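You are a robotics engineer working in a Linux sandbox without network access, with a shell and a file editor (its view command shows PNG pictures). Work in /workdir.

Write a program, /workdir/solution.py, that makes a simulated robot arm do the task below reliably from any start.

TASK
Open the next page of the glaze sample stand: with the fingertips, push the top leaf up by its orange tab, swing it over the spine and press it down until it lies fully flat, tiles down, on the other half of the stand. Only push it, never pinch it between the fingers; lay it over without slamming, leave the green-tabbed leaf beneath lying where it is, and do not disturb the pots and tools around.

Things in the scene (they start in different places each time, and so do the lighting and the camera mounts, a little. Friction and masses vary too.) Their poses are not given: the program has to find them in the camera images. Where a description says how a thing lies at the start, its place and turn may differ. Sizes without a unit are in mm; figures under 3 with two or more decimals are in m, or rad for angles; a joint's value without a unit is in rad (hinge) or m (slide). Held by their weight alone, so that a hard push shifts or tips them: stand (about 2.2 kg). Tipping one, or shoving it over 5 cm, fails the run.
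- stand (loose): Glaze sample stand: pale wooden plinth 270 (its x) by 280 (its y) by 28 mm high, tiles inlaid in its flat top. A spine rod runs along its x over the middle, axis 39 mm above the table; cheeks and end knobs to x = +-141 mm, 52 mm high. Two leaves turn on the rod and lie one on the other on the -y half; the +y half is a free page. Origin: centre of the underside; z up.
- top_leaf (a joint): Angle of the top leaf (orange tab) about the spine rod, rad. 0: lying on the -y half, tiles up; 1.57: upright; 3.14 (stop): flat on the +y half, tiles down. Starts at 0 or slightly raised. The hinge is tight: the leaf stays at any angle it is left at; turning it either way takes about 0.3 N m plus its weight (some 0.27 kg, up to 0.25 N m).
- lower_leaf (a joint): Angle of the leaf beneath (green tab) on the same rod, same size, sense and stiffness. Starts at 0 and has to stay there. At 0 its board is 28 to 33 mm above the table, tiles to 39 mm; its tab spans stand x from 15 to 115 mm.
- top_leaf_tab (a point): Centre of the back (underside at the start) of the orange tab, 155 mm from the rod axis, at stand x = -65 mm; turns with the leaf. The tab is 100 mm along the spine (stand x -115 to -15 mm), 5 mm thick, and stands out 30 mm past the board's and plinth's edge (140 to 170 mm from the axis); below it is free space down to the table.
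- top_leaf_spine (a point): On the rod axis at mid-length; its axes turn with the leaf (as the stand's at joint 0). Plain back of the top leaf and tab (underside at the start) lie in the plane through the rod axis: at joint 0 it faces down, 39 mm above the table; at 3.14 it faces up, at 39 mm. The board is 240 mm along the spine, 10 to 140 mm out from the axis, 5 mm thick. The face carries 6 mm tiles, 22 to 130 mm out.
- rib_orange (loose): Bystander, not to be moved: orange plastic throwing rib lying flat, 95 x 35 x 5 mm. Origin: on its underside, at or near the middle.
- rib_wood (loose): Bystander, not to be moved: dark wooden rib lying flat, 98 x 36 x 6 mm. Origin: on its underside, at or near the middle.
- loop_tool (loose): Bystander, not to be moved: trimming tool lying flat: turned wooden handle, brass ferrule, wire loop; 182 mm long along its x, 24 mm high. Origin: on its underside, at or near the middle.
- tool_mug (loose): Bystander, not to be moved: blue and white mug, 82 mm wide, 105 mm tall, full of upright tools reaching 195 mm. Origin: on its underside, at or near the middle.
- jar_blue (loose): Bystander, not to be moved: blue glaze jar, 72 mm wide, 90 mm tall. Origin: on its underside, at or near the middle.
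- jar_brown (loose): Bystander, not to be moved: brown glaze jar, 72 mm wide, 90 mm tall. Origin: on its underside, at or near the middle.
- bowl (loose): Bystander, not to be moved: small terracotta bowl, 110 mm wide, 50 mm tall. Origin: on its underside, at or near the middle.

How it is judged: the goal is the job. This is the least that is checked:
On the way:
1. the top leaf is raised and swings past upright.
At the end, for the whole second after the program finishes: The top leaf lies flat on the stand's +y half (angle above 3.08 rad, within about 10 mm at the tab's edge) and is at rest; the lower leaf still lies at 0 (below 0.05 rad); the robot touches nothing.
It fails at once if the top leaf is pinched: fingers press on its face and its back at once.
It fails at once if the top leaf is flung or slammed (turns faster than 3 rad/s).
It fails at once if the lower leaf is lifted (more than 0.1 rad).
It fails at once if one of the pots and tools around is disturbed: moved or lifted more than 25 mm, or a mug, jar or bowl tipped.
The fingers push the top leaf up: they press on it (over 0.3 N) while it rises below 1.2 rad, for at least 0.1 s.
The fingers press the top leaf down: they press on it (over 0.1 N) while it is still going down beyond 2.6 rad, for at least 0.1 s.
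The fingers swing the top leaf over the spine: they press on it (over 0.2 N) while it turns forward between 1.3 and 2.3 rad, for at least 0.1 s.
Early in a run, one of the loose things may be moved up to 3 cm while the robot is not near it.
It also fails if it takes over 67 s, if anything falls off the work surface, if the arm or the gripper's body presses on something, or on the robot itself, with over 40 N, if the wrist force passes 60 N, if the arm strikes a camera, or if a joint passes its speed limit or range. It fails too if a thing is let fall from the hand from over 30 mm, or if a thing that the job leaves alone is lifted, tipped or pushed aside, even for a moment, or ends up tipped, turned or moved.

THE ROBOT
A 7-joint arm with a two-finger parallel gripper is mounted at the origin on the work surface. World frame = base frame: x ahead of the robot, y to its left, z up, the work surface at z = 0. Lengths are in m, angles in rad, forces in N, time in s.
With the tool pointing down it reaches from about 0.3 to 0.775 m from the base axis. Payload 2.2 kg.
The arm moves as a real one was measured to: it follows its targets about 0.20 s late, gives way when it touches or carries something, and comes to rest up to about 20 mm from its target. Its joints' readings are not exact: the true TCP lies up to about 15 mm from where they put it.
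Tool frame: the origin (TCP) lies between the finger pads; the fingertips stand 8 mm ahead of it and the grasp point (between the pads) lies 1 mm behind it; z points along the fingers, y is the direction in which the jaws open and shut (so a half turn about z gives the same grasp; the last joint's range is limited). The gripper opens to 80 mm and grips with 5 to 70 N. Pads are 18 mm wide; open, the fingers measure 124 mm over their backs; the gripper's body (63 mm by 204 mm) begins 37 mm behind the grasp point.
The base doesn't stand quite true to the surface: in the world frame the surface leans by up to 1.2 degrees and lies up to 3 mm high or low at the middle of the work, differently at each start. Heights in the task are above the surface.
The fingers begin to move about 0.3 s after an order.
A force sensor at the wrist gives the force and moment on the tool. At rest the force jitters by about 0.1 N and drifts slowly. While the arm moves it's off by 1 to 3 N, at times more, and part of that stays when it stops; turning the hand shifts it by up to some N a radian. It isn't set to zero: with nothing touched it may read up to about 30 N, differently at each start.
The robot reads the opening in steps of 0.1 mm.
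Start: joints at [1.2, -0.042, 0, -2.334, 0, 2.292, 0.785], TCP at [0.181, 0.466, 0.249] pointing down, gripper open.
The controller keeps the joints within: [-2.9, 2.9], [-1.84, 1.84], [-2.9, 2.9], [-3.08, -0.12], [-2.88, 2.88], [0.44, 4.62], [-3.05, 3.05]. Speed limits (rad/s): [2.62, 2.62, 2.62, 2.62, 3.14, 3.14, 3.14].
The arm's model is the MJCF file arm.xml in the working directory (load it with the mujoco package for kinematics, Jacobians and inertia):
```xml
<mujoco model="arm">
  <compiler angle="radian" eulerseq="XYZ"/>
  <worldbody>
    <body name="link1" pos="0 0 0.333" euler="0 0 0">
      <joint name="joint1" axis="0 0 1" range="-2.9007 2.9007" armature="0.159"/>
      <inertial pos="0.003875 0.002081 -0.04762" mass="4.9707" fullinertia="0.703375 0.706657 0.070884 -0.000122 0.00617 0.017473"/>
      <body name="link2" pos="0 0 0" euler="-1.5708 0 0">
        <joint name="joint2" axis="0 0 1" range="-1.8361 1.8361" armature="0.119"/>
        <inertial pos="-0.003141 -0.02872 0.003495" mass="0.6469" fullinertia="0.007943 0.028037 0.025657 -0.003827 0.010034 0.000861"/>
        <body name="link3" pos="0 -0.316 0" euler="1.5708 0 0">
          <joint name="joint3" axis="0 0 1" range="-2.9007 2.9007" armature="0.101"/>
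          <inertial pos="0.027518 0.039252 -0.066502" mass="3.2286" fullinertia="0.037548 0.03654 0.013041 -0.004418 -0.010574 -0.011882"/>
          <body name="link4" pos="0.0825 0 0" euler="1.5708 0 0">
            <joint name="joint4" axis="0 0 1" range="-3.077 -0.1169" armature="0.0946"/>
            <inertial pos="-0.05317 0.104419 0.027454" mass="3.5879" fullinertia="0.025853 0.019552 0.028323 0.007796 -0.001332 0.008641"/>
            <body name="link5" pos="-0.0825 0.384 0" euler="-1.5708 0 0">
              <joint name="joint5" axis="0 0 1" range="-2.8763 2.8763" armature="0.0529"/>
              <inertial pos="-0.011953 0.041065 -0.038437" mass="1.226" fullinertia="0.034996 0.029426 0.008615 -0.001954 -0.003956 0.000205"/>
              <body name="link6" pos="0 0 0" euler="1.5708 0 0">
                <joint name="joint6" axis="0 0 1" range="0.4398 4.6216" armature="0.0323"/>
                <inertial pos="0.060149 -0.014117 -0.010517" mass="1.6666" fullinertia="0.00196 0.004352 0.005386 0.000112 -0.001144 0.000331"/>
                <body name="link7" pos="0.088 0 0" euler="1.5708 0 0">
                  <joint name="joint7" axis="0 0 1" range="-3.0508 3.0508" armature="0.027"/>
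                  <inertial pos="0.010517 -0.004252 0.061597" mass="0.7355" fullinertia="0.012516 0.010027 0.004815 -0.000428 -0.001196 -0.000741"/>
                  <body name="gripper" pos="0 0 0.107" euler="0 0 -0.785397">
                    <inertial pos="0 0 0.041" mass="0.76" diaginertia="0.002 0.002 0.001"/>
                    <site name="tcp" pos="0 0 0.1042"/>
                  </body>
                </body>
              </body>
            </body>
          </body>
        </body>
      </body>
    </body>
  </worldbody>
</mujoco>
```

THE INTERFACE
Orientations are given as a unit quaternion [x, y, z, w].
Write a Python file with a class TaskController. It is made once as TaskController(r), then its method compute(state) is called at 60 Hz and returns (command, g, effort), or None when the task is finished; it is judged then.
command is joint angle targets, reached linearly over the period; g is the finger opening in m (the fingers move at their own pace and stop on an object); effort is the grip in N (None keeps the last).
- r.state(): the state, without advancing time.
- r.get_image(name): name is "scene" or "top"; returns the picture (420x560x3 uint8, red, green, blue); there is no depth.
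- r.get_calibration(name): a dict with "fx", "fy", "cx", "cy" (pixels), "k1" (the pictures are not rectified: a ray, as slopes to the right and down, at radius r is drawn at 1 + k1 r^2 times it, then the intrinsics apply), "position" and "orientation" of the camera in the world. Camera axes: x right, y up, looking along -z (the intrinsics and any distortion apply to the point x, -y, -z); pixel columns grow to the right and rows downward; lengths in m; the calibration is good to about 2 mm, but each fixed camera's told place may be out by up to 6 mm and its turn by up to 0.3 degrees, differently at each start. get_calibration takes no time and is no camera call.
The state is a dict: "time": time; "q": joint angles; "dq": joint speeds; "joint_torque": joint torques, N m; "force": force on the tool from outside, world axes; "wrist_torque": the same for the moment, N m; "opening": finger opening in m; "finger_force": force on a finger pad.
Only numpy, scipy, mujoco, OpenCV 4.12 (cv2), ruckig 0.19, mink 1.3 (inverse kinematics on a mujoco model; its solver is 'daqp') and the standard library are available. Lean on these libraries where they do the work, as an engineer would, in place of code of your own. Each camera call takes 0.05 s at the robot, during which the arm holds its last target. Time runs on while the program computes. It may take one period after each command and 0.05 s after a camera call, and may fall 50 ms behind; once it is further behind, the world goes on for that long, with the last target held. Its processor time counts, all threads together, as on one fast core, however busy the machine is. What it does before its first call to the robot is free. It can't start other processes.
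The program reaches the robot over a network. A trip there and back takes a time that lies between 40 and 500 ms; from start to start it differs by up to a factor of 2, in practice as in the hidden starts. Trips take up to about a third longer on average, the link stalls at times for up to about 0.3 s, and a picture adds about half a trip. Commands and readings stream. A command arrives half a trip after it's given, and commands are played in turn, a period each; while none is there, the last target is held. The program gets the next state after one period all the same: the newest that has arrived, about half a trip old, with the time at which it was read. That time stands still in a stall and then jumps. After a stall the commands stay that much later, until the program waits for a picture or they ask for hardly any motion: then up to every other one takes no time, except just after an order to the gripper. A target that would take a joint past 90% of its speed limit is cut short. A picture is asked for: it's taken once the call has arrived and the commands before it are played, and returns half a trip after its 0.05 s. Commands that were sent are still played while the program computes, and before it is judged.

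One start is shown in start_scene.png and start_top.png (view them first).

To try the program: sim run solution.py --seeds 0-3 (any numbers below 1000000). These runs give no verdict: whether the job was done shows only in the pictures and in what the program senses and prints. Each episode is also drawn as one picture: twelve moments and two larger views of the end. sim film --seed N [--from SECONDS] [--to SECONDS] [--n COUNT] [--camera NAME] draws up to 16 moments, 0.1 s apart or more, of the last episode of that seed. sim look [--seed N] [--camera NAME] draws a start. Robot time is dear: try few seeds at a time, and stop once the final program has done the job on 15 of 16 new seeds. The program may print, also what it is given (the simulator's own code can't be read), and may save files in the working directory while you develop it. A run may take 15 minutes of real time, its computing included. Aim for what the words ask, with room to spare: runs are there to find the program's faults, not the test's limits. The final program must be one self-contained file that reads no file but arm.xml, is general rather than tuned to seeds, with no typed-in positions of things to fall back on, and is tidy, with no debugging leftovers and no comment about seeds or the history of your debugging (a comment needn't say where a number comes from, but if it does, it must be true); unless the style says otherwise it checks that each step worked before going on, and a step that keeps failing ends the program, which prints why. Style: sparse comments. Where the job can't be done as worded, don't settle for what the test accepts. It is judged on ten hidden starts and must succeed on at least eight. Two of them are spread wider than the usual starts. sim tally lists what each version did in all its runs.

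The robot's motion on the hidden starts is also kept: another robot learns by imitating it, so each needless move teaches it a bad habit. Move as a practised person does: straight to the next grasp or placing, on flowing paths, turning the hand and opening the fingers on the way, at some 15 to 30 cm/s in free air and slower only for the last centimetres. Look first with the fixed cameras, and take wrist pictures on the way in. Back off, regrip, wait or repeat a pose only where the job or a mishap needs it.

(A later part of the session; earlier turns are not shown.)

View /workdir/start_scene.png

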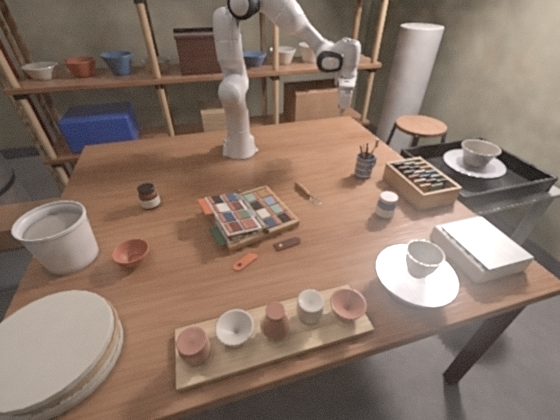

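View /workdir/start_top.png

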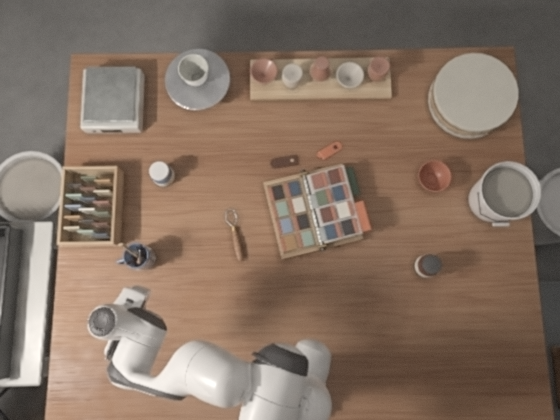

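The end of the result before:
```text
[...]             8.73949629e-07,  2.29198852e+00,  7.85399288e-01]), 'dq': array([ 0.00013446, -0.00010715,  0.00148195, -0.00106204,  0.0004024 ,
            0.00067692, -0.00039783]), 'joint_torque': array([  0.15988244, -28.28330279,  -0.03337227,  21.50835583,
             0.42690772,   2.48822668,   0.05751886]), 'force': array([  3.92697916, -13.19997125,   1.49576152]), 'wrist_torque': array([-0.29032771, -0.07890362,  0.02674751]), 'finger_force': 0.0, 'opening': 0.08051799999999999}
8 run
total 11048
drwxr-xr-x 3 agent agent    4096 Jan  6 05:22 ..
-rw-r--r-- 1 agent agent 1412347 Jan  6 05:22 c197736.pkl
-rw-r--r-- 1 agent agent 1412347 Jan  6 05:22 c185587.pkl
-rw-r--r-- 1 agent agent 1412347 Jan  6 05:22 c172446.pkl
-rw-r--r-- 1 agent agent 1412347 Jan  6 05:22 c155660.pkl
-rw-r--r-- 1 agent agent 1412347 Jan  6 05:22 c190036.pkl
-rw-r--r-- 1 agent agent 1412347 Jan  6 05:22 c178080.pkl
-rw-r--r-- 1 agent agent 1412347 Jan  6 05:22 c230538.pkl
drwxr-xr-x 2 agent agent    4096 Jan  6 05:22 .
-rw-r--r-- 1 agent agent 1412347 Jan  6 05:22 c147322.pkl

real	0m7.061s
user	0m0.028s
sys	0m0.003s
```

```bash
cd /workdir; i=0; for c in 185587 197736 172446 155660 190036 178080 230538 147322; do mv dev/cap/c$c.pkl dev/cap/s$i.pkl; i=$((i+1)); done
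cat > dev/u.py <<'E'
import pickle,numpy as np,cv2
from scipy.spatial.transform import Rotation as Ro
def proj(c,P):
    R=Ro.from_quat(c['orientation']).as_matrix()
    p=(P-c['position'])@R
    x=p[...,0]/-p[...,2];y=p[...,1]/p[...,2]
    k=1+c['k1']*(x*x+y*y)
    return np.stack([c['fx']*x*k+c['cx'],c['fy']*y*k+c['cy']],-1)
def samp(im,c,P,it=cv2.INTER_CUBIC):
    uv=proj(c,P).astype(np.float32)
    return cv2.remap(im,uv[...,0],uv[...,1],it)
def load(i): return pickle.load(open(f'/workdir/dev/cap/s{i}.pkl','rb'))
E
cd dev; python -c "
from u import *
rows=[]
for n in('top','scene'):
  r=[]
  for i in (0,2,4,6):
    d=load(i);X,Y=np.meshgrid(np.arange(.80,.3,-.001),np.arange(.25,-.25,-.001),indexing='ij')
    r.append(samp(*d[n],np.stack([X,Y,0*X+.035],-1)))
  rows.append(np.hstack(r))
cv2.imwrite('m.png',np.vstack(rows)[...,::-1])
"
```

View /workdir/dev/m.png

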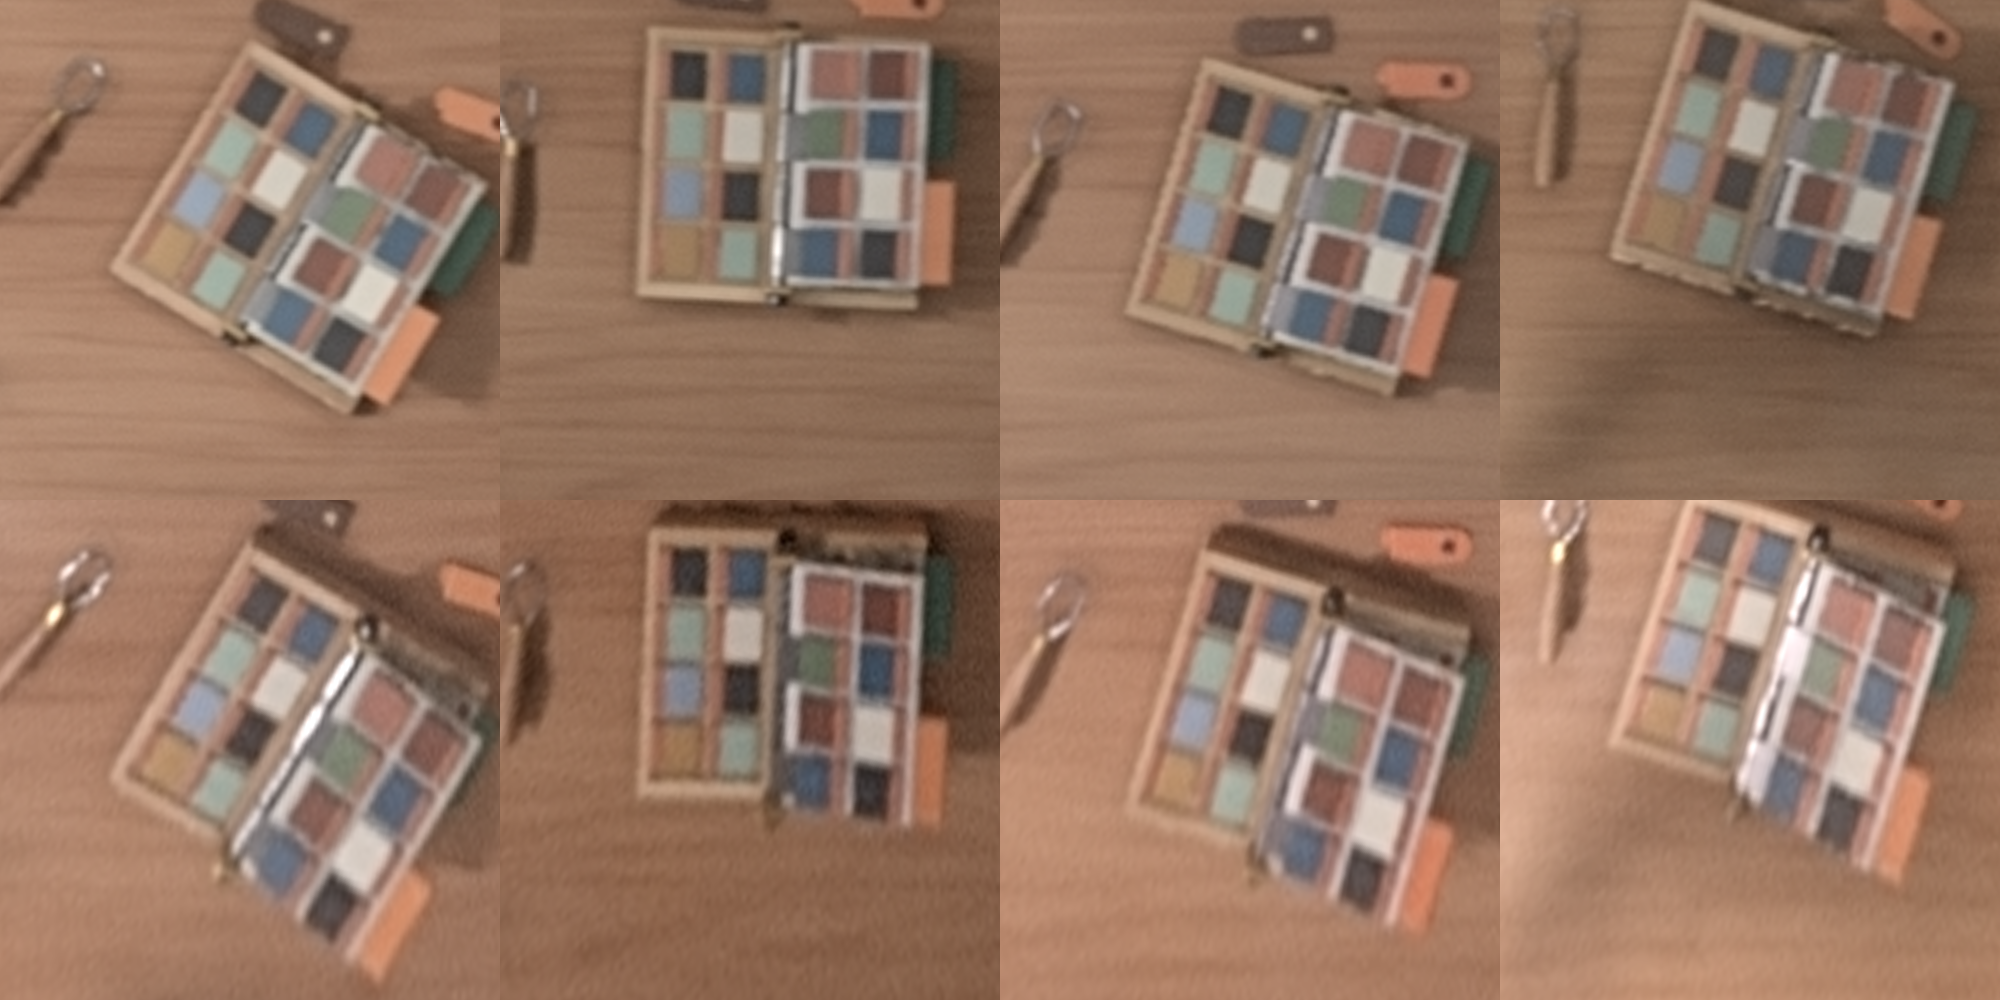

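```bash
cd /workdir/dev; cat > fit0.py <<'E'
from u import *
from scipy.optimize import least_squares
import time
C=dict(ch=(62,58,58),ce=(145,160,135),lb=(125,135,165),oc=(160,125,75),co=(65,80,110),wh=(200,192,175),pk=(160,105,95),gr=(100,115,85),ox=(110,68,62),bq=(175,120,95),wood=(175,145,110),board=(185,175,170),tab=(215,130,90))
def tex(bg,tiles):
    t=np.zeros((300,200,3),np.float32);t[:]=C[bg]
    for j,row in enumerate(tiles):
        for i,c in enumerate(row):
            x=150+88-int(58.6*i);r=22+57*j
            t[x-26:x+26,r:r+51]=C['bq'];t[x-26:x+26,r:r+38]=C[c]
    return cv2.GaussianBlur(t,(0,0),3)
TB=tex('wood',[['co','wh','ch','ce'],['ch','ce','lb','oc']]);TL=tex('board',[['pk','gr','ox','co'],['ox','co','wh','ch']])
X,Rr=np.meshgrid(np.arange(-116,117,3),np.arange(22,134,3),indexing='ij');X=X.ravel();Rr=Rr.ravel()
def pts(p,x,r,part,h=None):
    if part==0: L=np.stack([x,r,0*x+.028],-1)
    else:
        th=p[4];h=.011 if h is None else h
        L=np.stack([x,-r*np.cos(th)+h*np.sin(th),.039+r*np.sin(th)+h*np.cos(th)],-1)
    return L@Ro.from_euler('z',p[3]).as_matrix().T+p[:3]
def bil(im,uv):
    from scipy.ndimage import map_coordinates as m
    return np.stack([m(im[...,k],[uv[...,1],uv[...,0]],order=1,mode='nearest') for k in range(3)],-1)
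def res(p,d):
    o=[]
    for k,n in enumerate(('top','scene')):
        for part,T in enumerate((TB,TL)):
            a=bil(d[n][0].astype(np.float32),proj(d[n][1],pts(p,X*.001,Rr*.001,part))+(p[5:7] if k else 0));t=T[X+150,Rr]
            a=(a-a.mean(0))/a.std(0);t=(t-t.mean(0))/t.std(0);o.append((a-t).ravel())
    return np.concatenate(o+[[p[2]*3000]])
def coarse(d):
    Xg,Yg=np.meshgrid(np.arange(.2,1,.006),np.arange(-.5,.5,.006),indexing='ij')
    im=samp(cv2.GaussianBlur(d['top'][0],(0,0),1),d['top'][1],np.stack([Xg,Yg,0*Xg+.04],-1)).astype(np.float32)
    T=cv2.resize(np.hstack([TL[:,:150][:,::-1],TB[:,:150]]),(50,50),interpolation=cv2.INTER_AREA);best=[]
    for a in range(-90,91,5):
        t=cv2.warpAffine(T,cv2.getRotationMatrix2D((24.5,24.5),a,1),(50,50))[7:-7,7:-7]
        _,v,_,l=cv2.minMaxLoc(cv2.matchTemplate(im,t,cv2.TM_CCOEFF_NORMED));best.append((v,.2+(l[1]+17.5)*.006,-.5+(l[0]+17.5)*.006,np.radians(a)))
    return max(best)
if __name__=='__main__':
  acc=[];ps=[]
  for i in range(8):
    d=load(i);v,x,y,a=coarse(d)
    s=min((least_squares(res,[x,y,0,a,th,0,0],args=(d,),x_scale=[.003,.003,.003,.02,.02,1,1],diff_step=None,max_nfev=30) for th in(.05,.2)),key=lambda s:s.cost)
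    p=s.x;print(i,round(v,2),p.round(3),np.sqrt(np.mean(s.fun**2)));ps.append(p)
    x,r=np.meshgrid(np.arange(-150,150)*.001,np.arange(0,200)*.001,indexing='ij')
    row=[]
    for k,n in enumerate(('top','scene')):
      for part,h in((0,0),(1,.011),(1,.005)):
        uv=(proj(d[n][1],pts(p,x,r,part,h))+(p[5:7] if k else 0)).astype(np.float32);row.append(cv2.remap(d[n][0],uv[...,0],uv[...,1],cv2.INTER_CUBIC))
    acc.append(np.hstack(row))
  m=np.mean(acc,0);np.save('mean.npy',m);np.save('ps.npy',ps)
  m=np.vstack([m[:,:600],m[:,600:]]);cv2.imwrite('m.png',cv2.resize(m,None,fx=2,fy=2)[...,::-1])
E
python fit0.py
```

View /workdir/dev/m.png

```text
0 0.75 [ 0.573 -0.051  0.01  -0.537  0.165 -0.099 -0.022] 0.4705789991584885
1 0.79 [ 0.531 -0.004 -0.01   0.281  0.006 -0.384  0.004] 0.5902744932770443
2 0.85 [ 0.633 -0.033  0.003 -0.045  0.09   0.066  0.003] 0.3701917692199239
3 0.8 [ 0.571 -0.098 -0.005  0.21  -0.01   0.314  0.001] 0.4584911671851538
4 0.85 [ 0.576 -0.049  0.003 -0.29   0.122  0.039 -0.019] 0.4347673481473599
5 0.8 [ 0.634  0.012 -0.004 -0.428 -0.015 -0.063  0.02 ] 0.39337157401453055
6 0.81 [ 0.635 -0.033 -0.002 -0.302  0.172  0.056 -0.006] 0.47726229883468513
7 0.86 [ 0.486  0.021  0.003  0.018  0.03   0.208 -0.002] 0.4262095326117938
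[ WARN:0@29.456] global loadsave.cpp:1063 imwrite_ Unsupported depth image for selected encoder is fallbacked to CV_8U.
```

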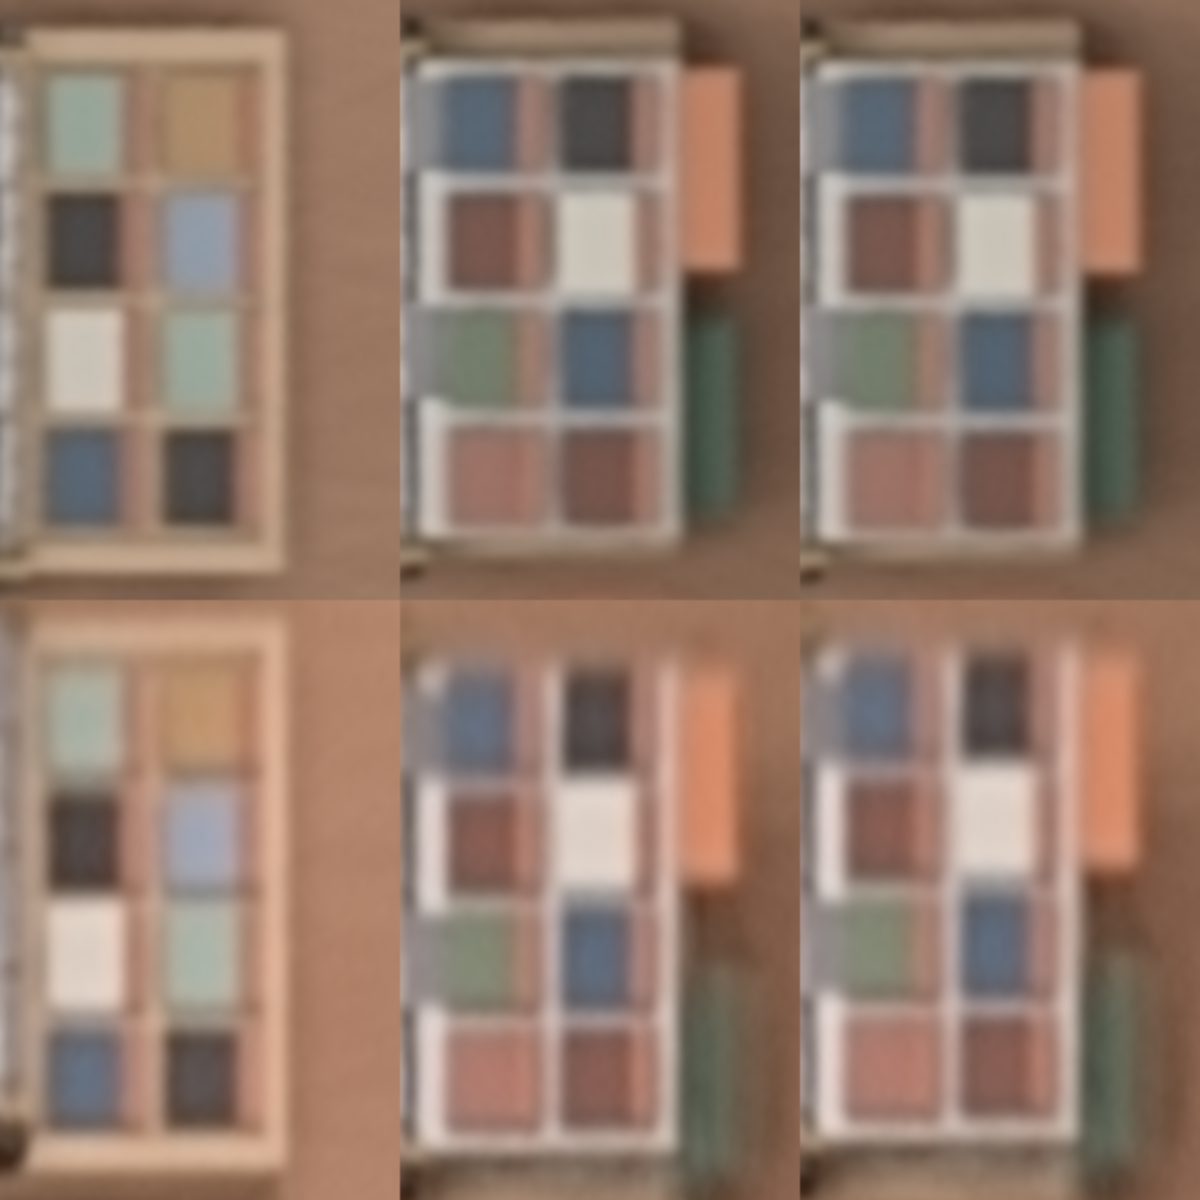

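```bash
cd /workdir/dev; cat > ik0.py <<'E'
import mujoco,mink,numpy as np
from scipy.spatial.transform import Rotation as Ro
m=mujoco.MjModel.from_xml_path('../arm.xml');cfg=mink.Configuration(m)
q0=np.array([1.2,-.042,0,-2.334,0,2.292,.785])
ft=mink.FrameTask('tcp','site',1,.3);pt=mink.PostureTask(m,np.array([1,1,3,1,1,1,.3])*.004);pt.set_target(np.array([0,.3,0,-2,0,2.3,0]))
lim=[mink.ConfigurationLimit(m,min_distance_from_limits=.1)]
def ik(p,R,q,n=60):
    cfg.update(q);ft.set_target(mink.SE3.from_rotation_and_translation(mink.SO3.from_matrix(R),p))
    for _ in range(n): cfg.integrate_inplace(mink.solve_ik(cfg,[ft,pt],1,'daqp',1e-3,limits=lim),.5)
    return cfg.q.copy(),np.linalg.norm(ft.compute_error(cfg)[:3])
def toolR(yaw,al):
    z=np.array([0,np.cos(al),-np.sin(al)]);y=np.array([1.,0,0]);return Ro.from_euler('z',yaw).as_matrix()@np.stack([np.cross(y,z),y,z],1)
np.set_printoptions(precision=2,suppress=True,linewidth=200)
for x,y in((.46,.03),(.57,-.03),(.66,-.1)):
  for yaw in(-.75,-.4,0,.4,.75):
    Rz=Ro.from_euler('z',yaw).as_matrix();p=np.array([x,y,0])+Rz@[-.065,-.16,.02]
    q,_=ik(p+[0,0,.1],toolR(yaw,1.3),np.array([0,.3,0,-2,0,2.3,-.7]))
    q,e=ik(p,toolR(yaw,np.radians(45)),q);d=cfg.data
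    L=lambda b:Rz.T@(d.body(b).xpos-[x,y,0])
    print(x,y,yaw,q,round(e,4),'l7',L('link7'),'l6',L('link6'),'ax6',Rz.T@d.body('link6').xmat.reshape(3,3)[:,2],'elb',L('link4'))
E
python ik0.py
```

```bash
cd /workdir; for s in $(seq 8 31); do sim look --seed $s --camera top >/dev/null; done; python -c "
import cv2,numpy as np
im=[cv2.imread(f'pics/look_{i}.png')[110:350,110:530] for i in range(8,32)]
cv2.imwrite('dev/m.png',np.vstack([np.hstack(im[i:i+4]) for i in range(0,24,4)]))"
```

View /workdir/dev/m.png

```text
0.46 0.03 -0.75 [-0.43  0.29  0.02 -2.82  1.88  2.37 -2.32] 0.0001 l7 [-0.06 -0.31  0.17] l6 [-0.07 -0.25  0.23] ax6 [-1.   -0.03 -0.03] elb [-0.16 -0.28  0.61]
0.46 0.03 -0.4 [-0.47  0.37 -0.05 -2.62  1.31  2.31 -2.15] 0.0001 l7 [-0.06 -0.31  0.17] l6 [-0.08 -0.25  0.23] ax6 [-0.98 -0.14 -0.14] elb [-0.22 -0.23  0.6 ]
0.46 0.03 0 [-0.53  0.52 -0.01 -2.3   0.82  2.16 -2.03] 0.0 l7 [-0.06 -0.31  0.17] l6 [-0.09 -0.25  0.23] ax6 [-0.95 -0.23 -0.23] elb [-0.26 -0.15  0.57]
0.46 0.03 0.4 [-0.48  0.7   0.01 -1.93  0.5   1.93 -2.01] 0.0 l7 [-0.06 -0.31  0.17] l6 [-0.1  -0.25  0.23] ax6 [-0.94 -0.24 -0.24] elb [-0.26 -0.05  0.52]
0.46 0.03 0.75 [-0.38  0.87  0.02 -1.58  0.31  1.72 -2.06] 0.0001 l7 [-0.07 -0.31  0.17] l6 [-0.09 -0.25  0.23] ax6 [-0.96 -0.21 -0.21] elb [-0.23  0.03  0.47]
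0.57 -0.03 -0.75 [-0.41  0.42 -0.02 -2.51  1.68  2.4  -2.06] 0.0001 l7 [-0.06 -0.31  0.17] l6 [-0.09 -0.25  0.23] ax6 [-0.96 -0.21 -0.21] elb [-0.24 -0.3   0.59]
0.57 -0.03 -0.4 [-0.54  0.54  0.01 -2.26  1.13  2.26 -1.92] 0.0 l7 [-0.06 -0.31  0.17] l6 [-0.1  -0.25  0.23] ax6 [-0.9 -0.3 -0.3] elb [-0.31 -0.23  0.56]
0.57 -0.03 0 [-0.57  0.74  0.02 -1.86  0.71  2.01 -1.84] 0.0 l7 [-0.06 -0.31  0.17] l6 [-0.11 -0.26  0.22] ax6 [-0.87 -0.35 -0.35] elb [-0.34 -0.12  0.51]
0.57 -0.03 0.4 [-0.51  1.02  0.03 -1.31  0.44  1.67 -1.87] 0.0001 l7 [-0.07 -0.31  0.17] l6 [-0.11 -0.25  0.22] ax6 [-0.88 -0.33 -0.33] elb [-0.32  0.    0.43]
0.57 -0.03 0.75 [-0.42  1.45  0.08 -0.49  0.24  1.24 -1.92] 0.0092 l7 [-0.07 -0.3   0.17] l6 [-0.11 -0.24  0.23] ax6 [-0.91 -0.3  -0.3 ] elb [-0.27  0.11  0.29]
0.66 -0.1 -0.75 [-0.52  0.58  0.04 -2.19  1.44  2.4  -1.82] 0.0001 l7 [-0.06 -0.31  0.17] l6 [-0.11 -0.26  0.22] ax6 [-0.86 -0.36 -0.36] elb [-0.32 -0.32  0.55]
0.66 -0.1 -0.4 [-0.62  0.74  0.05 -1.88  0.95  2.17 -1.71] 0.0 l7 [-0.06 -0.31  0.17] l6 [-0.12 -0.26  0.22] ax6 [-0.8  -0.43 -0.43] elb [-0.38 -0.22  0.51]
0.66 -0.1 0 [-0.62  1.04  0.05 -1.29  0.6   1.79 -1.67] 0.0001 l7 [-0.07 -0.31  0.17] l6 [-0.12 -0.26  0.22] ax6 [-0.78 -0.45 -0.45] elb [-0.4  -0.08  0.42]
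0.66 -0.1 0.4 [-0.59  1.47  0.2  -0.47  0.27  1.38 -1.7 ] 0.0295 l7 [-0.09 -0.28  0.18] l6 [-0.15 -0.22  0.23] ax6 [-0.79 -0.43 -0.44] elb [-0.38  0.09  0.29]
0.66 -0.1 0.75 [-0.49  1.5   0.22 -0.37  0.09  1.32 -1.91] 0.0828 l7 [-0.11 -0.21  0.2 ] l6 [-0.15 -0.14  0.24] ax6 [-0.9 -0.3 -0.3] elb [-0.29  0.23  0.28]
```

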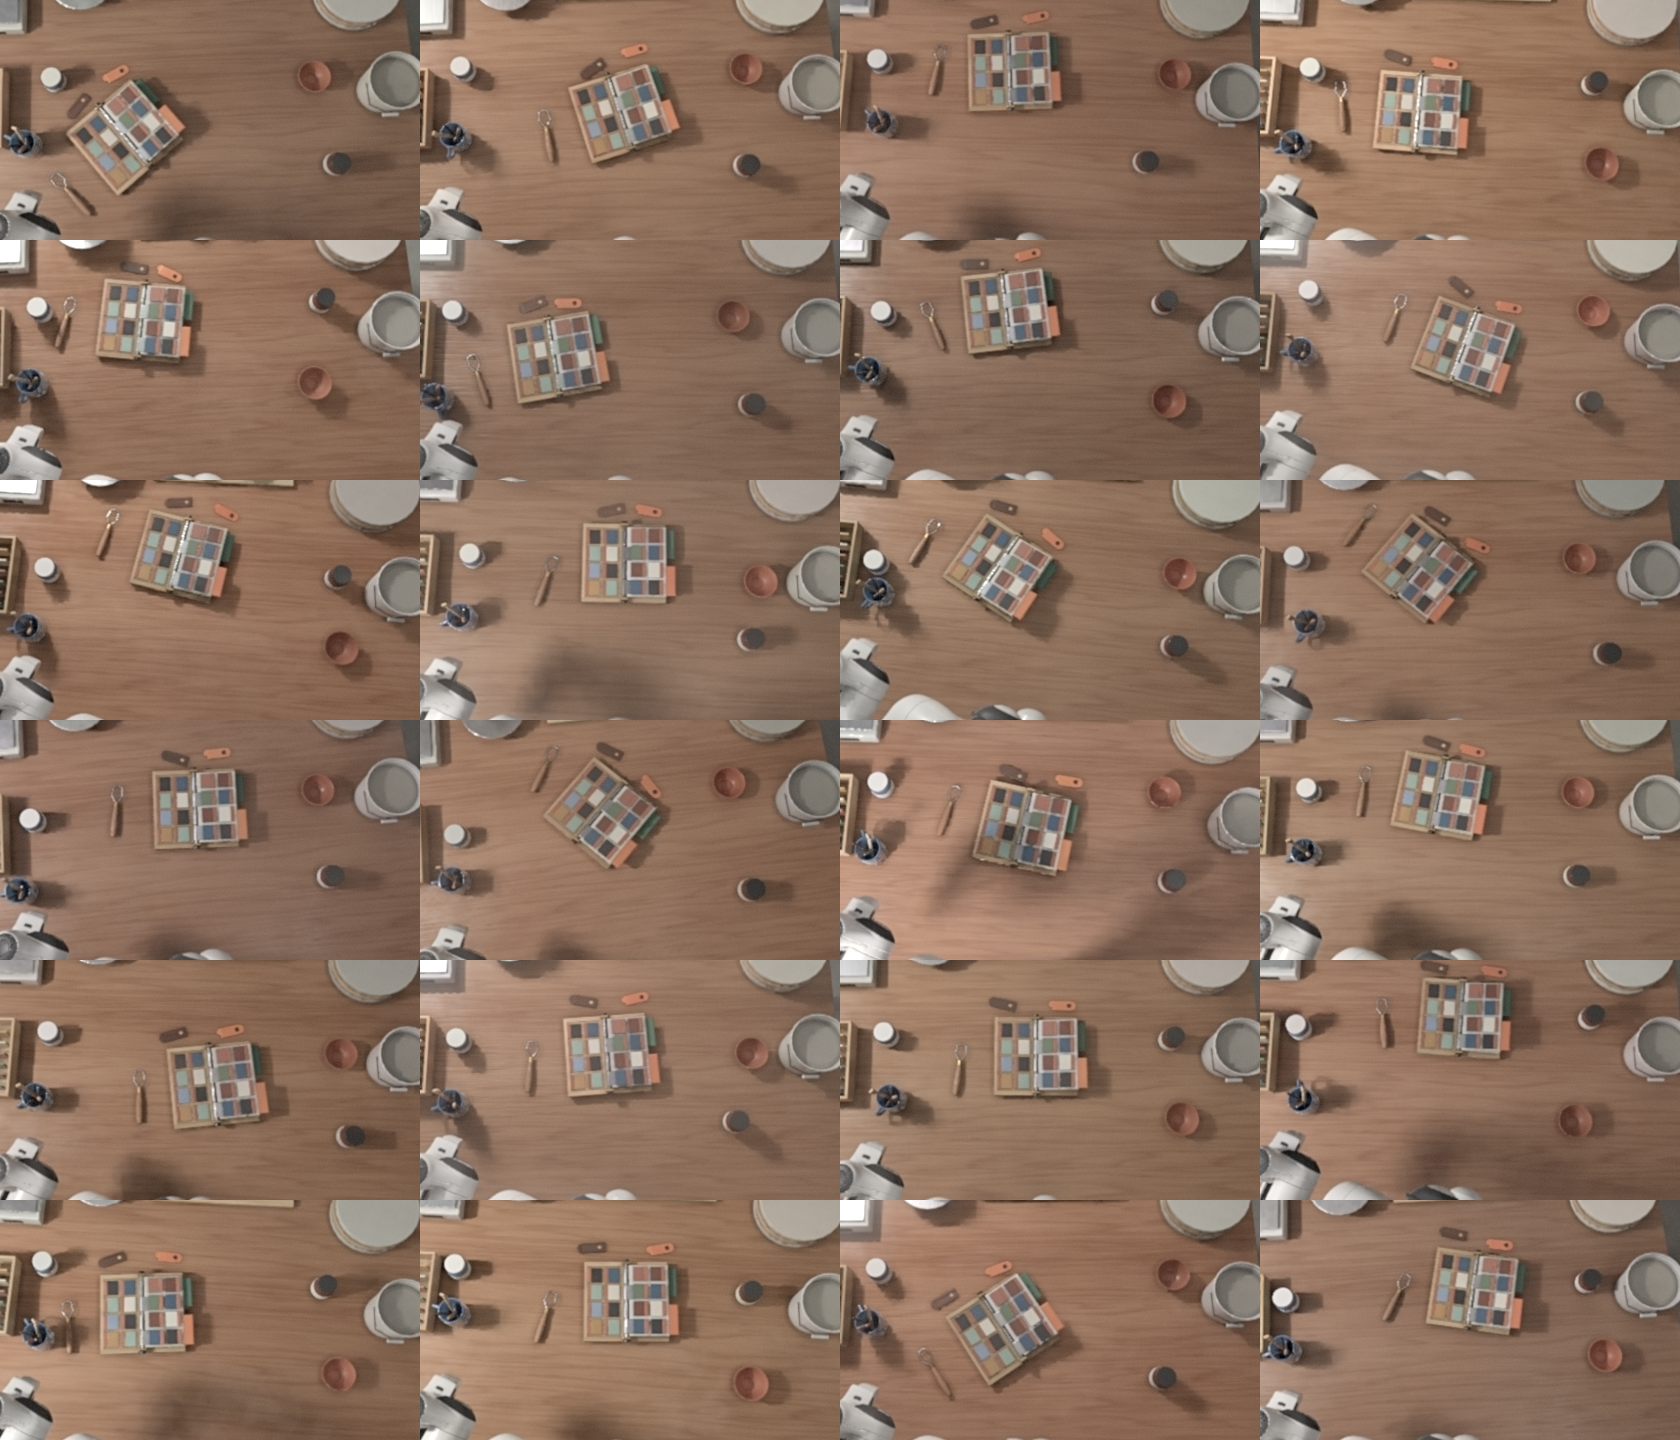

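```bash
cd /workdir/dev; python - <<'E'
import numpy as np
m=np.load('mean.npy');np.set_printoptions(precision=0,suppress=True,linewidth=250)
for k,nm in((0,'base'),(1,'leaf')):
  for r in(41,98):
    print(nm,r,[tuple(m[150+x-12:150+x+12,200*k+r-8:200*k+r+8].mean((0,1)).round().astype(int).tolist()) for x in(88,29,-29,-88)])
print('bisque',m[200:240,65:70].mean((0,1)),m[110:130,265:270].mean((0,1)),'wood',m[50:250,133:137].mean((0,1)),'board',m[220:260,412:418].mean((0,1)),m[50:250,534:538].mean((0,1)),'tab',m[50:120,548:562].mean((0,1)),'green',m[180:250,548:562].mean((0,1)),'table',m[50:120,150:160].mean((0,1)))
print(m[110:130,10:145:2,1].mean(0));print(m[110:130,210:345:2,1].mean(0));print(m[10:290:2,35:50,2].mean(1));print(m[10:290:2,290:305,1].mean(1))
E
cat > core.py <<'E'
import cv2
import mink
import mujoco
import numpy as np
from scipy.spatial.transform import Rotation, Slerp

DT = 1 / 60
AXIS_Z = 0.039
GLAZES = dict(charcoal=(74, 72, 70), celadon=(152, 168, 150), sky=(143, 153, 172), ochre=(175, 144, 102),
              cobalt=(84, 99, 120), white=(208, 202, 187), pink=(161, 114, 102), green=(116, 127, 104),
              oxblood=(118, 84, 76))
PAGE_TILES = ("celadon charcoal white cobalt", "ochre sky celadon charcoal")
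LEAF_TILES = ("cobalt oxblood green pink", "charcoal white cobalt oxblood")
BISQUE, WOOD, BOARD, ORANGE = (170, 128, 106), (190, 160, 130), (195, 187, 178), (200, 132, 103)


def rot_z(a):
    return Rotation.from_rotvec([0, 0, a]).as_matrix()


class View:
    def __init__(self, image, calibration):
        self.image = image.astype(np.float32)
        self.cal = calibration
        self.eye = np.asarray(calibration["position"])
        self.axes = Rotation.from_quat(calibration["orientation"]).as_matrix()

    def project(self, points):
        c, p = self.cal, (points - self.eye) @ self.axes
        slopes = p[..., :2] / p[..., 2:] * [-1, 1]
        slopes *= 1 + c["k1"] * np.sum(slopes**2, -1, keepdims=True)
        return slopes * [c["fx"], c["fy"]] + [c["cx"], c["cy"]]

    def sample(self, pixels):
        return cv2.remap(self.image, pixels.astype(np.float32), None, cv2.INTER_CUBIC)


def paint(ground, tiles):
    t = np.full((300, 150, 3), ground, np.float32)
    for r, names in zip((22, 79), tiles):
        for x, name in zip((62, 121, 179, 238), names.split()):
            t[x - 25:x + 26, r:r + 52] = BISQUE
            t[x - 25:x + 26, r + 2:r + 38] = GLAZES[name]
    return cv2.GaussianBlur(t, (0, 0), 2.5)


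PAGE, LEAF = paint(WOOD, PAGE_TILES), paint(BOARD, LEAF_TILES)
GRID_X, GRID_R = np.meshgrid(np.arange(-117, 118, 3), np.arange(22, 137, 3), indexing="ij")


def leaf_point(x, r, h, angle):
    c, s = np.cos(angle), np.sin(angle)
    return np.stack(np.broadcast_arrays(x, h * s - r * c, AXIS_Z + r * s + h * c), -1)


def standardise(a):
    a = a.reshape(-1, 3)
    return ((a - a.mean(0)) / (a.std(0) + 1)).ravel()


def gauss_newton(residual, p, steps, rounds=10):
    p = np.array(p, float)
    for _ in range(rounds):
        e = residual(p)
        J = np.stack([(residual(p + d) - residual(p - d)) / 2 for d in np.diag(steps)], 1)
        move = -np.linalg.solve(J.T @ J + 1e-6 * np.eye(len(p)), J.T @ e)
        p += min((0.5, 1, 2), key=lambda k: np.sum(residual(p + k * move * steps)**2)) * move * steps
        if np.abs(move).max() < 0.1:
            break
    return p, np.sqrt(np.mean(residual(p)**2))


def search_stand(top):
    cell = 0.006
    x, y = np.meshgrid(np.arange(0.2, 0.95, cell), np.arange(-0.5, 0.5, cell), indexing="ij")
    plan = top.sample(top.project(np.dstack([x, y, np.full_like(x, AXIS_Z)])))
    pattern = cv2.resize(np.hstack([LEAF[:, ::-1], PAGE]), (50, 50), interpolation=cv2.INTER_AREA)
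    found = []
    for turn in range(-90, 91, 5):
        turned = cv2.warpAffine(pattern, cv2.getRotationMatrix2D((24.5, 24.5), turn, 1), (50, 50))
        _, score, _, (j, i) = cv2.minMaxLoc(cv2.matchTemplate(plan, turned[7:-7, 7:-7], cv2.TM_CCOEFF_NORMED))
        found.append((score, x[i, j] + 17.5 * cell, y[i, j] + 17.5 * cell, np.radians(turn)))
    return max(found)


def fit_stand(views, guess):
    x, r = GRID_X / 1000, GRID_R / 1000
    page = np.dstack([x, r, np.full_like(x, 0.028)])
    wanted = [standardise(t[GRID_X + 150, GRID_R]) for t in (PAGE, LEAF)]

    def residual(p):
        parts = [q @ rot_z(p[3]).T + p[:3] for q in (page, leaf_point(x, r, 0.011, p[4]))]
        errors = [standardise(v.sample(v.project(q) + [shift, 0])) - w
                  for v, shift in zip(views, (0, p[5])) for q, w in zip(parts, wanted)]
        return np.concatenate(errors)

    return gauss_newton(residual, guess, [0.001, 0.001, 0.001, 0.007, 0.01, 0.3])


class Arm:
    def __init__(self):
        self.model = mujoco.MjModel.from_xml_path("arm.xml")
        self.config = mink.Configuration(self.model)
        self.tool = mink.FrameTask("tcp", "site", 1.0, 0.3)
        self.posture = mink.PostureTask(self.model, 0.004 * np.array([1, 1, 3, 1, 1, 1, 0.3]))
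        self.posture.set_target(np.array([0, 0.3, 0, -2, 0, 2.3, 0]))
        self.limits = [mink.ConfigurationLimit(self.model, min_distance_from_limits=0.1)]

    def fk(self, q):
        self.config.update(q)
        site = self.config.data.site("tcp")
        return site.xpos.copy(), site.xmat.reshape(3, 3).copy()

    def ik(self, p, R, q, rounds=2, gain=1.0):
        self.config.update(q)
        self.tool.set_target(mink.SE3.from_rotation_and_translation(mink.SO3.from_matrix(R), p))
        for _ in range(rounds):
            v = mink.solve_ik(self.config, [self.tool, self.posture], 1, "daqp", 1e-3, limits=self.limits)
            self.config.integrate_inplace(v, gain)
        return self.config.q.copy()


def tool_axes(yaw, pitch):
    z, y = np.array([0, np.cos(pitch), -np.sin(pitch)]), np.array([1.0, 0, 0])
    return rot_z(yaw) @ np.stack([np.cross(y, z), y, z], 1)
E
python - <<'E'
from core import *;from u import load;import time
np.set_printoptions(precision=4,suppress=True)
for i in range(8):
    d=load(i);t=time.process_time();V=[View(*d[n]) for n in('top','scene')];s,x,y,a=search_stand(V[0]);t1=time.process_time()
    print(s,fit_stand(V,[x,y,0,a,.1,0]),t1-t,time.process_time()-t1)
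E
cat core.py > probe.py; cat >> probe.py <<'E'
import pickle
class TaskController:
    def __init__(s,r): s.r=r;s.arm=Arm();s.g=s.run();s.log=[];s.pics=[]
    def compute(s,st):
        s.st=st;q=next(s.g,None)
        if q is None:
            pickle.dump((s.p,s.log,s.pics),open(f'/workdir/dev/cap/h{int(s.pics[0]["top"][1]["position"][0]*1e6)}.pkl','wb'));return None
        s.log.append((q,st));return q,0.0,20
    def look(s):
        d={n:(s.r.get_image(n),s.r.get_calibration(n)) for n in('top','scene')};d['st']=s.r.state();d['k']=len(s.log);s.pics.append(d);return [View(*d[n]) for n in('top','scene')]
    def move(s,p1,R1,T,via=None):
        p0,R0=s.P,s.R;sl=Slerp([0,1],Rotation.from_matrix([R0,R1]));via=(p0+p1)/2 if via is None else via
        for u in np.linspace(0,1,int(T*60)):
            u=u**3*(10-15*u+6*u*u);s.P=(1-u)**2*p0+2*u*(1-u)*via+u*u*p1;s.R=sl(u).as_matrix();s.q=s.arm.ik(s.P,s.R,s.q);yield s.q
    def run(s):
        V=s.look();_,x,y,a=search_stand(V[0]);p,e=fit_stand(V,[x,y,0,a,.1,0]);s.p=p;print(p,e)
        s.q=s.st['q'].copy();s.P,s.R=s.arm.fk(s.q);W=lambda *v:rot_z(p[3])@v+p[:3]
        R=tool_axes(p[3],np.radians(45))
        yield from s.move(W(-.065,-.215,.06),R,4,W(-.065,-.24,.35))
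        for _ in range(60): yield s.q
        s.look()
        for _ in range(5): yield s.q
        yield from s.move(W(-.065,-.215,.035),R,1)
        for _ in range(60): yield s.q
        s.look()
        yield from s.move(W(-.065,-.215,-.012),R,3)
        for _ in range(60): yield s.q
        s.look()
        yield from s.move(W(-.065,-.215,.06),R,1)
        for _ in range(60): yield s.q
        s.look()
E
cd ..; sim run dev/probe.py --seeds 0-2; ls dev/cap pics
```

```text
base 41 [(89, 101, 114), (201, 194, 182), (74, 71, 70), (151, 164, 152)]
base 98 [(78, 74, 72), (155, 168, 155), (145, 155, 167), (171, 139, 106)]
leaf 41 [(155, 114, 102), (116, 124, 106), (119, 87, 78), (89, 102, 115)]
leaf 98 [(117, 85, 75), (84, 98, 111), (201, 195, 183), (76, 73, 72)]
bisque [157. 125. 109.] [154. 119. 106.] wood [190. 156. 133.] board [196. 185. 179.] [171. 151. 139.] tab [191. 130. 102.] green [73. 85. 73.] table [147. 113.  92.]
[138. 135. 134. 132. 127. 118. 104.  89.  77.  70.  68.  69.  70.  71.  72.  72.  72.  72.  72.  71.  69.  68.  69.  74.  82.  93. 105. 114. 119. 123. 126. 128. 130. 130. 130. 132. 137. 143. 148. 152. 154. 154. 155. 155. 155. 155. 156. 156. 156.
 156. 155. 154. 150. 144. 136. 128. 123. 122. 124. 129. 138. 148. 157. 161. 159. 149. 135. 121.]
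[156. 179. 188. 188. 178. 162. 140. 118.  99.  89.  86.  86.  87.  87.  87.  87.  87.  87.  87.  86.  86.  85.  86.  91. 100. 111. 119. 122. 121. 118. 114. 112. 115. 128. 149. 171. 187. 195. 197. 197. 196. 195. 195. 194. 195. 194. 194. 194. 195.
 195. 193. 189. 178. 161. 143. 129. 121. 117. 120. 126. 136. 145. 149. 148. 141. 134. 129. 128.]
[ 59.  73.  95. 119. 134. 137. 138. 137. 135. 129. 118. 109. 107. 113. 126. 139. 147. 150. 151. 152. 152. 152. 152. 152. 153. 153. 152. 152. 152. 152. 152. 152. 152. 151. 151. 150. 148. 143. 136. 130. 127. 122. 109.  87.  68.  59.  60.  64.  67.
  68.  69.  70.  70.  70.  70.  71.  71.  70.  70.  70.  69.  68.  66.  64.  60.  59.  67.  87. 108. 122. 127. 133. 145. 162. 176. 181. 183. 183. 183. 182. 182. 182. 183. 182. 182. 182. 182. 182. 182. 182. 182. 182. 182. 182. 182. 180. 174. 161.
 147. 135. 127. 117. 105.  98.  98. 102. 107. 110. 112. 113. 114. 115. 115. 115. 115. 115. 114. 114. 114. 113. 112. 110. 107. 103. 100. 100. 106. 113. 116. 116. 117. 124. 133. 139. 141. 141. 136. 122.  99.  80.]
[102. 116. 125. 129. 127. 120. 111. 103. 104. 117. 136. 148. 147. 129. 102.  79.  69.  68.  71.  71.  72.  72.  73.  74.  74.  74.  73.  74.  73.  73.  73.  73.  72.  71.  69.  67.  73.  88. 114. 138. 149. 154. 159. 171. 184. 192. 196. 196. 196.
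 195. 195. 195. 195. 195. 195. 195. 195. 195. 195. 195. 195. 195. 196. 196. 197. 197. 195. 188. 178. 168. 159. 147. 128. 109.  96.  92.  93.  95.  97.  97.  97.  98.  98.  98.  98.  98.  97.  98.  98.  98.  97.  96.  95.  94.  94.  97. 106. 123.
 139. 147. 144. 130. 111.  95.  86.  83.  83.  84.  84.  84.  84.  85.  85.  84.  85.  85.  85.  85.  85.  85.  85.  84.  84.  84.  85.  93. 107. 123. 134. 137. 135. 131. 123. 115. 106.  99.  95.  93.  92.  92.]
0.7106621265411377 (array([ 0.5736, -0.0495,  0.0107, -0.5429,  0.1347, -0.7882]), np.float32(0.42175192)) 0.13522534499999994 0.153072777
0.7525104284286499 (array([ 0.5314,  0.0003, -0.0119,  0.283 ,  0.0295, -2.6859]), np.float32(0.43723887)) 0.11181778900000006 0.21560377799999997
0.8191275000572205 (array([ 0.6329, -0.0329,  0.0021, -0.045 ,  0.0936,  0.3172]), np.float32(0.36081833)) 0.10437199100000005 0.15442177800000012
0.7643958926200867 (array([ 0.5698, -0.1005, -0.0062,  0.2132,  0.0088,  1.5361]), np.float32(0.39819887)) 0.10463026099999984 0.1470654899999999
0.8175244331359863 (array([ 0.5759, -0.0485,  0.0023, -0.2923,  0.1171,  0.2513]), np.float32(0.40006644)) 0.10125120600000015 0.12532527400000015
0.7324352860450745 (array([ 0.6347,  0.013 , -0.005 , -0.4285, -0.0163, -0.5583]), np.float32(0.3802779)) 0.10083729599999991 0.1746119909999999
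0.7582613825798035 (array([ 0.6352, -0.0341, -0.0036, -0.3063,  0.1876,  0.8217]), np.float32(0.47330675)) 0.10354876999999973 0.17674955300000006
0.8135755658149719 (array([0.4863, 0.02  , 0.0033, 0.0164, 0.0266, 0.9787]), np.float32(0.4010888)) 0.1023636080000001 0.11588317299999984
seed 0: ran (15.77 s, 0.24 s of it while the program computed)
  peaks (forces smoothed over 0.04 s; joint_speed as a share of its limit): {'wrist_N': 14.15, 'joint_speed': 0.54}
  printed:
    [ 0.57363603 -0.0495251   0.01065941 -0.54292235  0.13465822 -0.78821848] 0.42175192
seed 1: ran (15.86 s, 0.33 s of it while the program computed)
  peaks (forces smoothed over 0.04 s; joint_speed as a share of its limit): {'wrist_N': 24.04, 'joint_speed': 0.6}
  printed:
    [ 5.31405175e-01  2.60360138e-04 -1.18593080e-02  2.82983629e-01
      2.95045834e-02 -2.68593311e+00] 0.43723887
seed 2: ran (15.77 s, 0.24 s of it while the program computed)
  peaks (forces smoothed over 0.04 s; joint_speed as a share of its limit): {'wrist_N': 13.66, 'joint_speed': 0.58}
  printed:
    [ 0.63287023 -0.03285314  0.00213679 -0.04497455  0.09355072  0.31723273] 0.36081833
seed 0 drawn, picture: /workdir/pics/film_11_0.png
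seed 1 drawn, picture: /workdir/pics/film_11_1.png
seed 2 drawn, picture: /workdir/pics/film_11_2.png
3 run
dev/cap:
h172446.pkl
h185587.pkl
h197736.pkl
s0.pkl
s1.pkl
s2.pkl
s3.pkl
s4.pkl
s5.pkl
s6.pkl
s7.pkl

pics:
film_11_0.png
film_11_1.png
film_11_2.png
look_1.png
look_10.png
look_11.png
look_12.png
look_13.png
look_14.png
look_15.png
look_16.png
look_17.png
look_18.png
look_19.png
look_2.png
look_20.png
look_21.png
look_22.png
look_23.png
look_24.png
look_25.png
look_26.png
look_27.png
look_28.png
look_29.png
look_3.png
look_30.png
look_31.png
look_4.png
look_5.png
look_6.png
look_7.png
look_8.png
look_9.png
```

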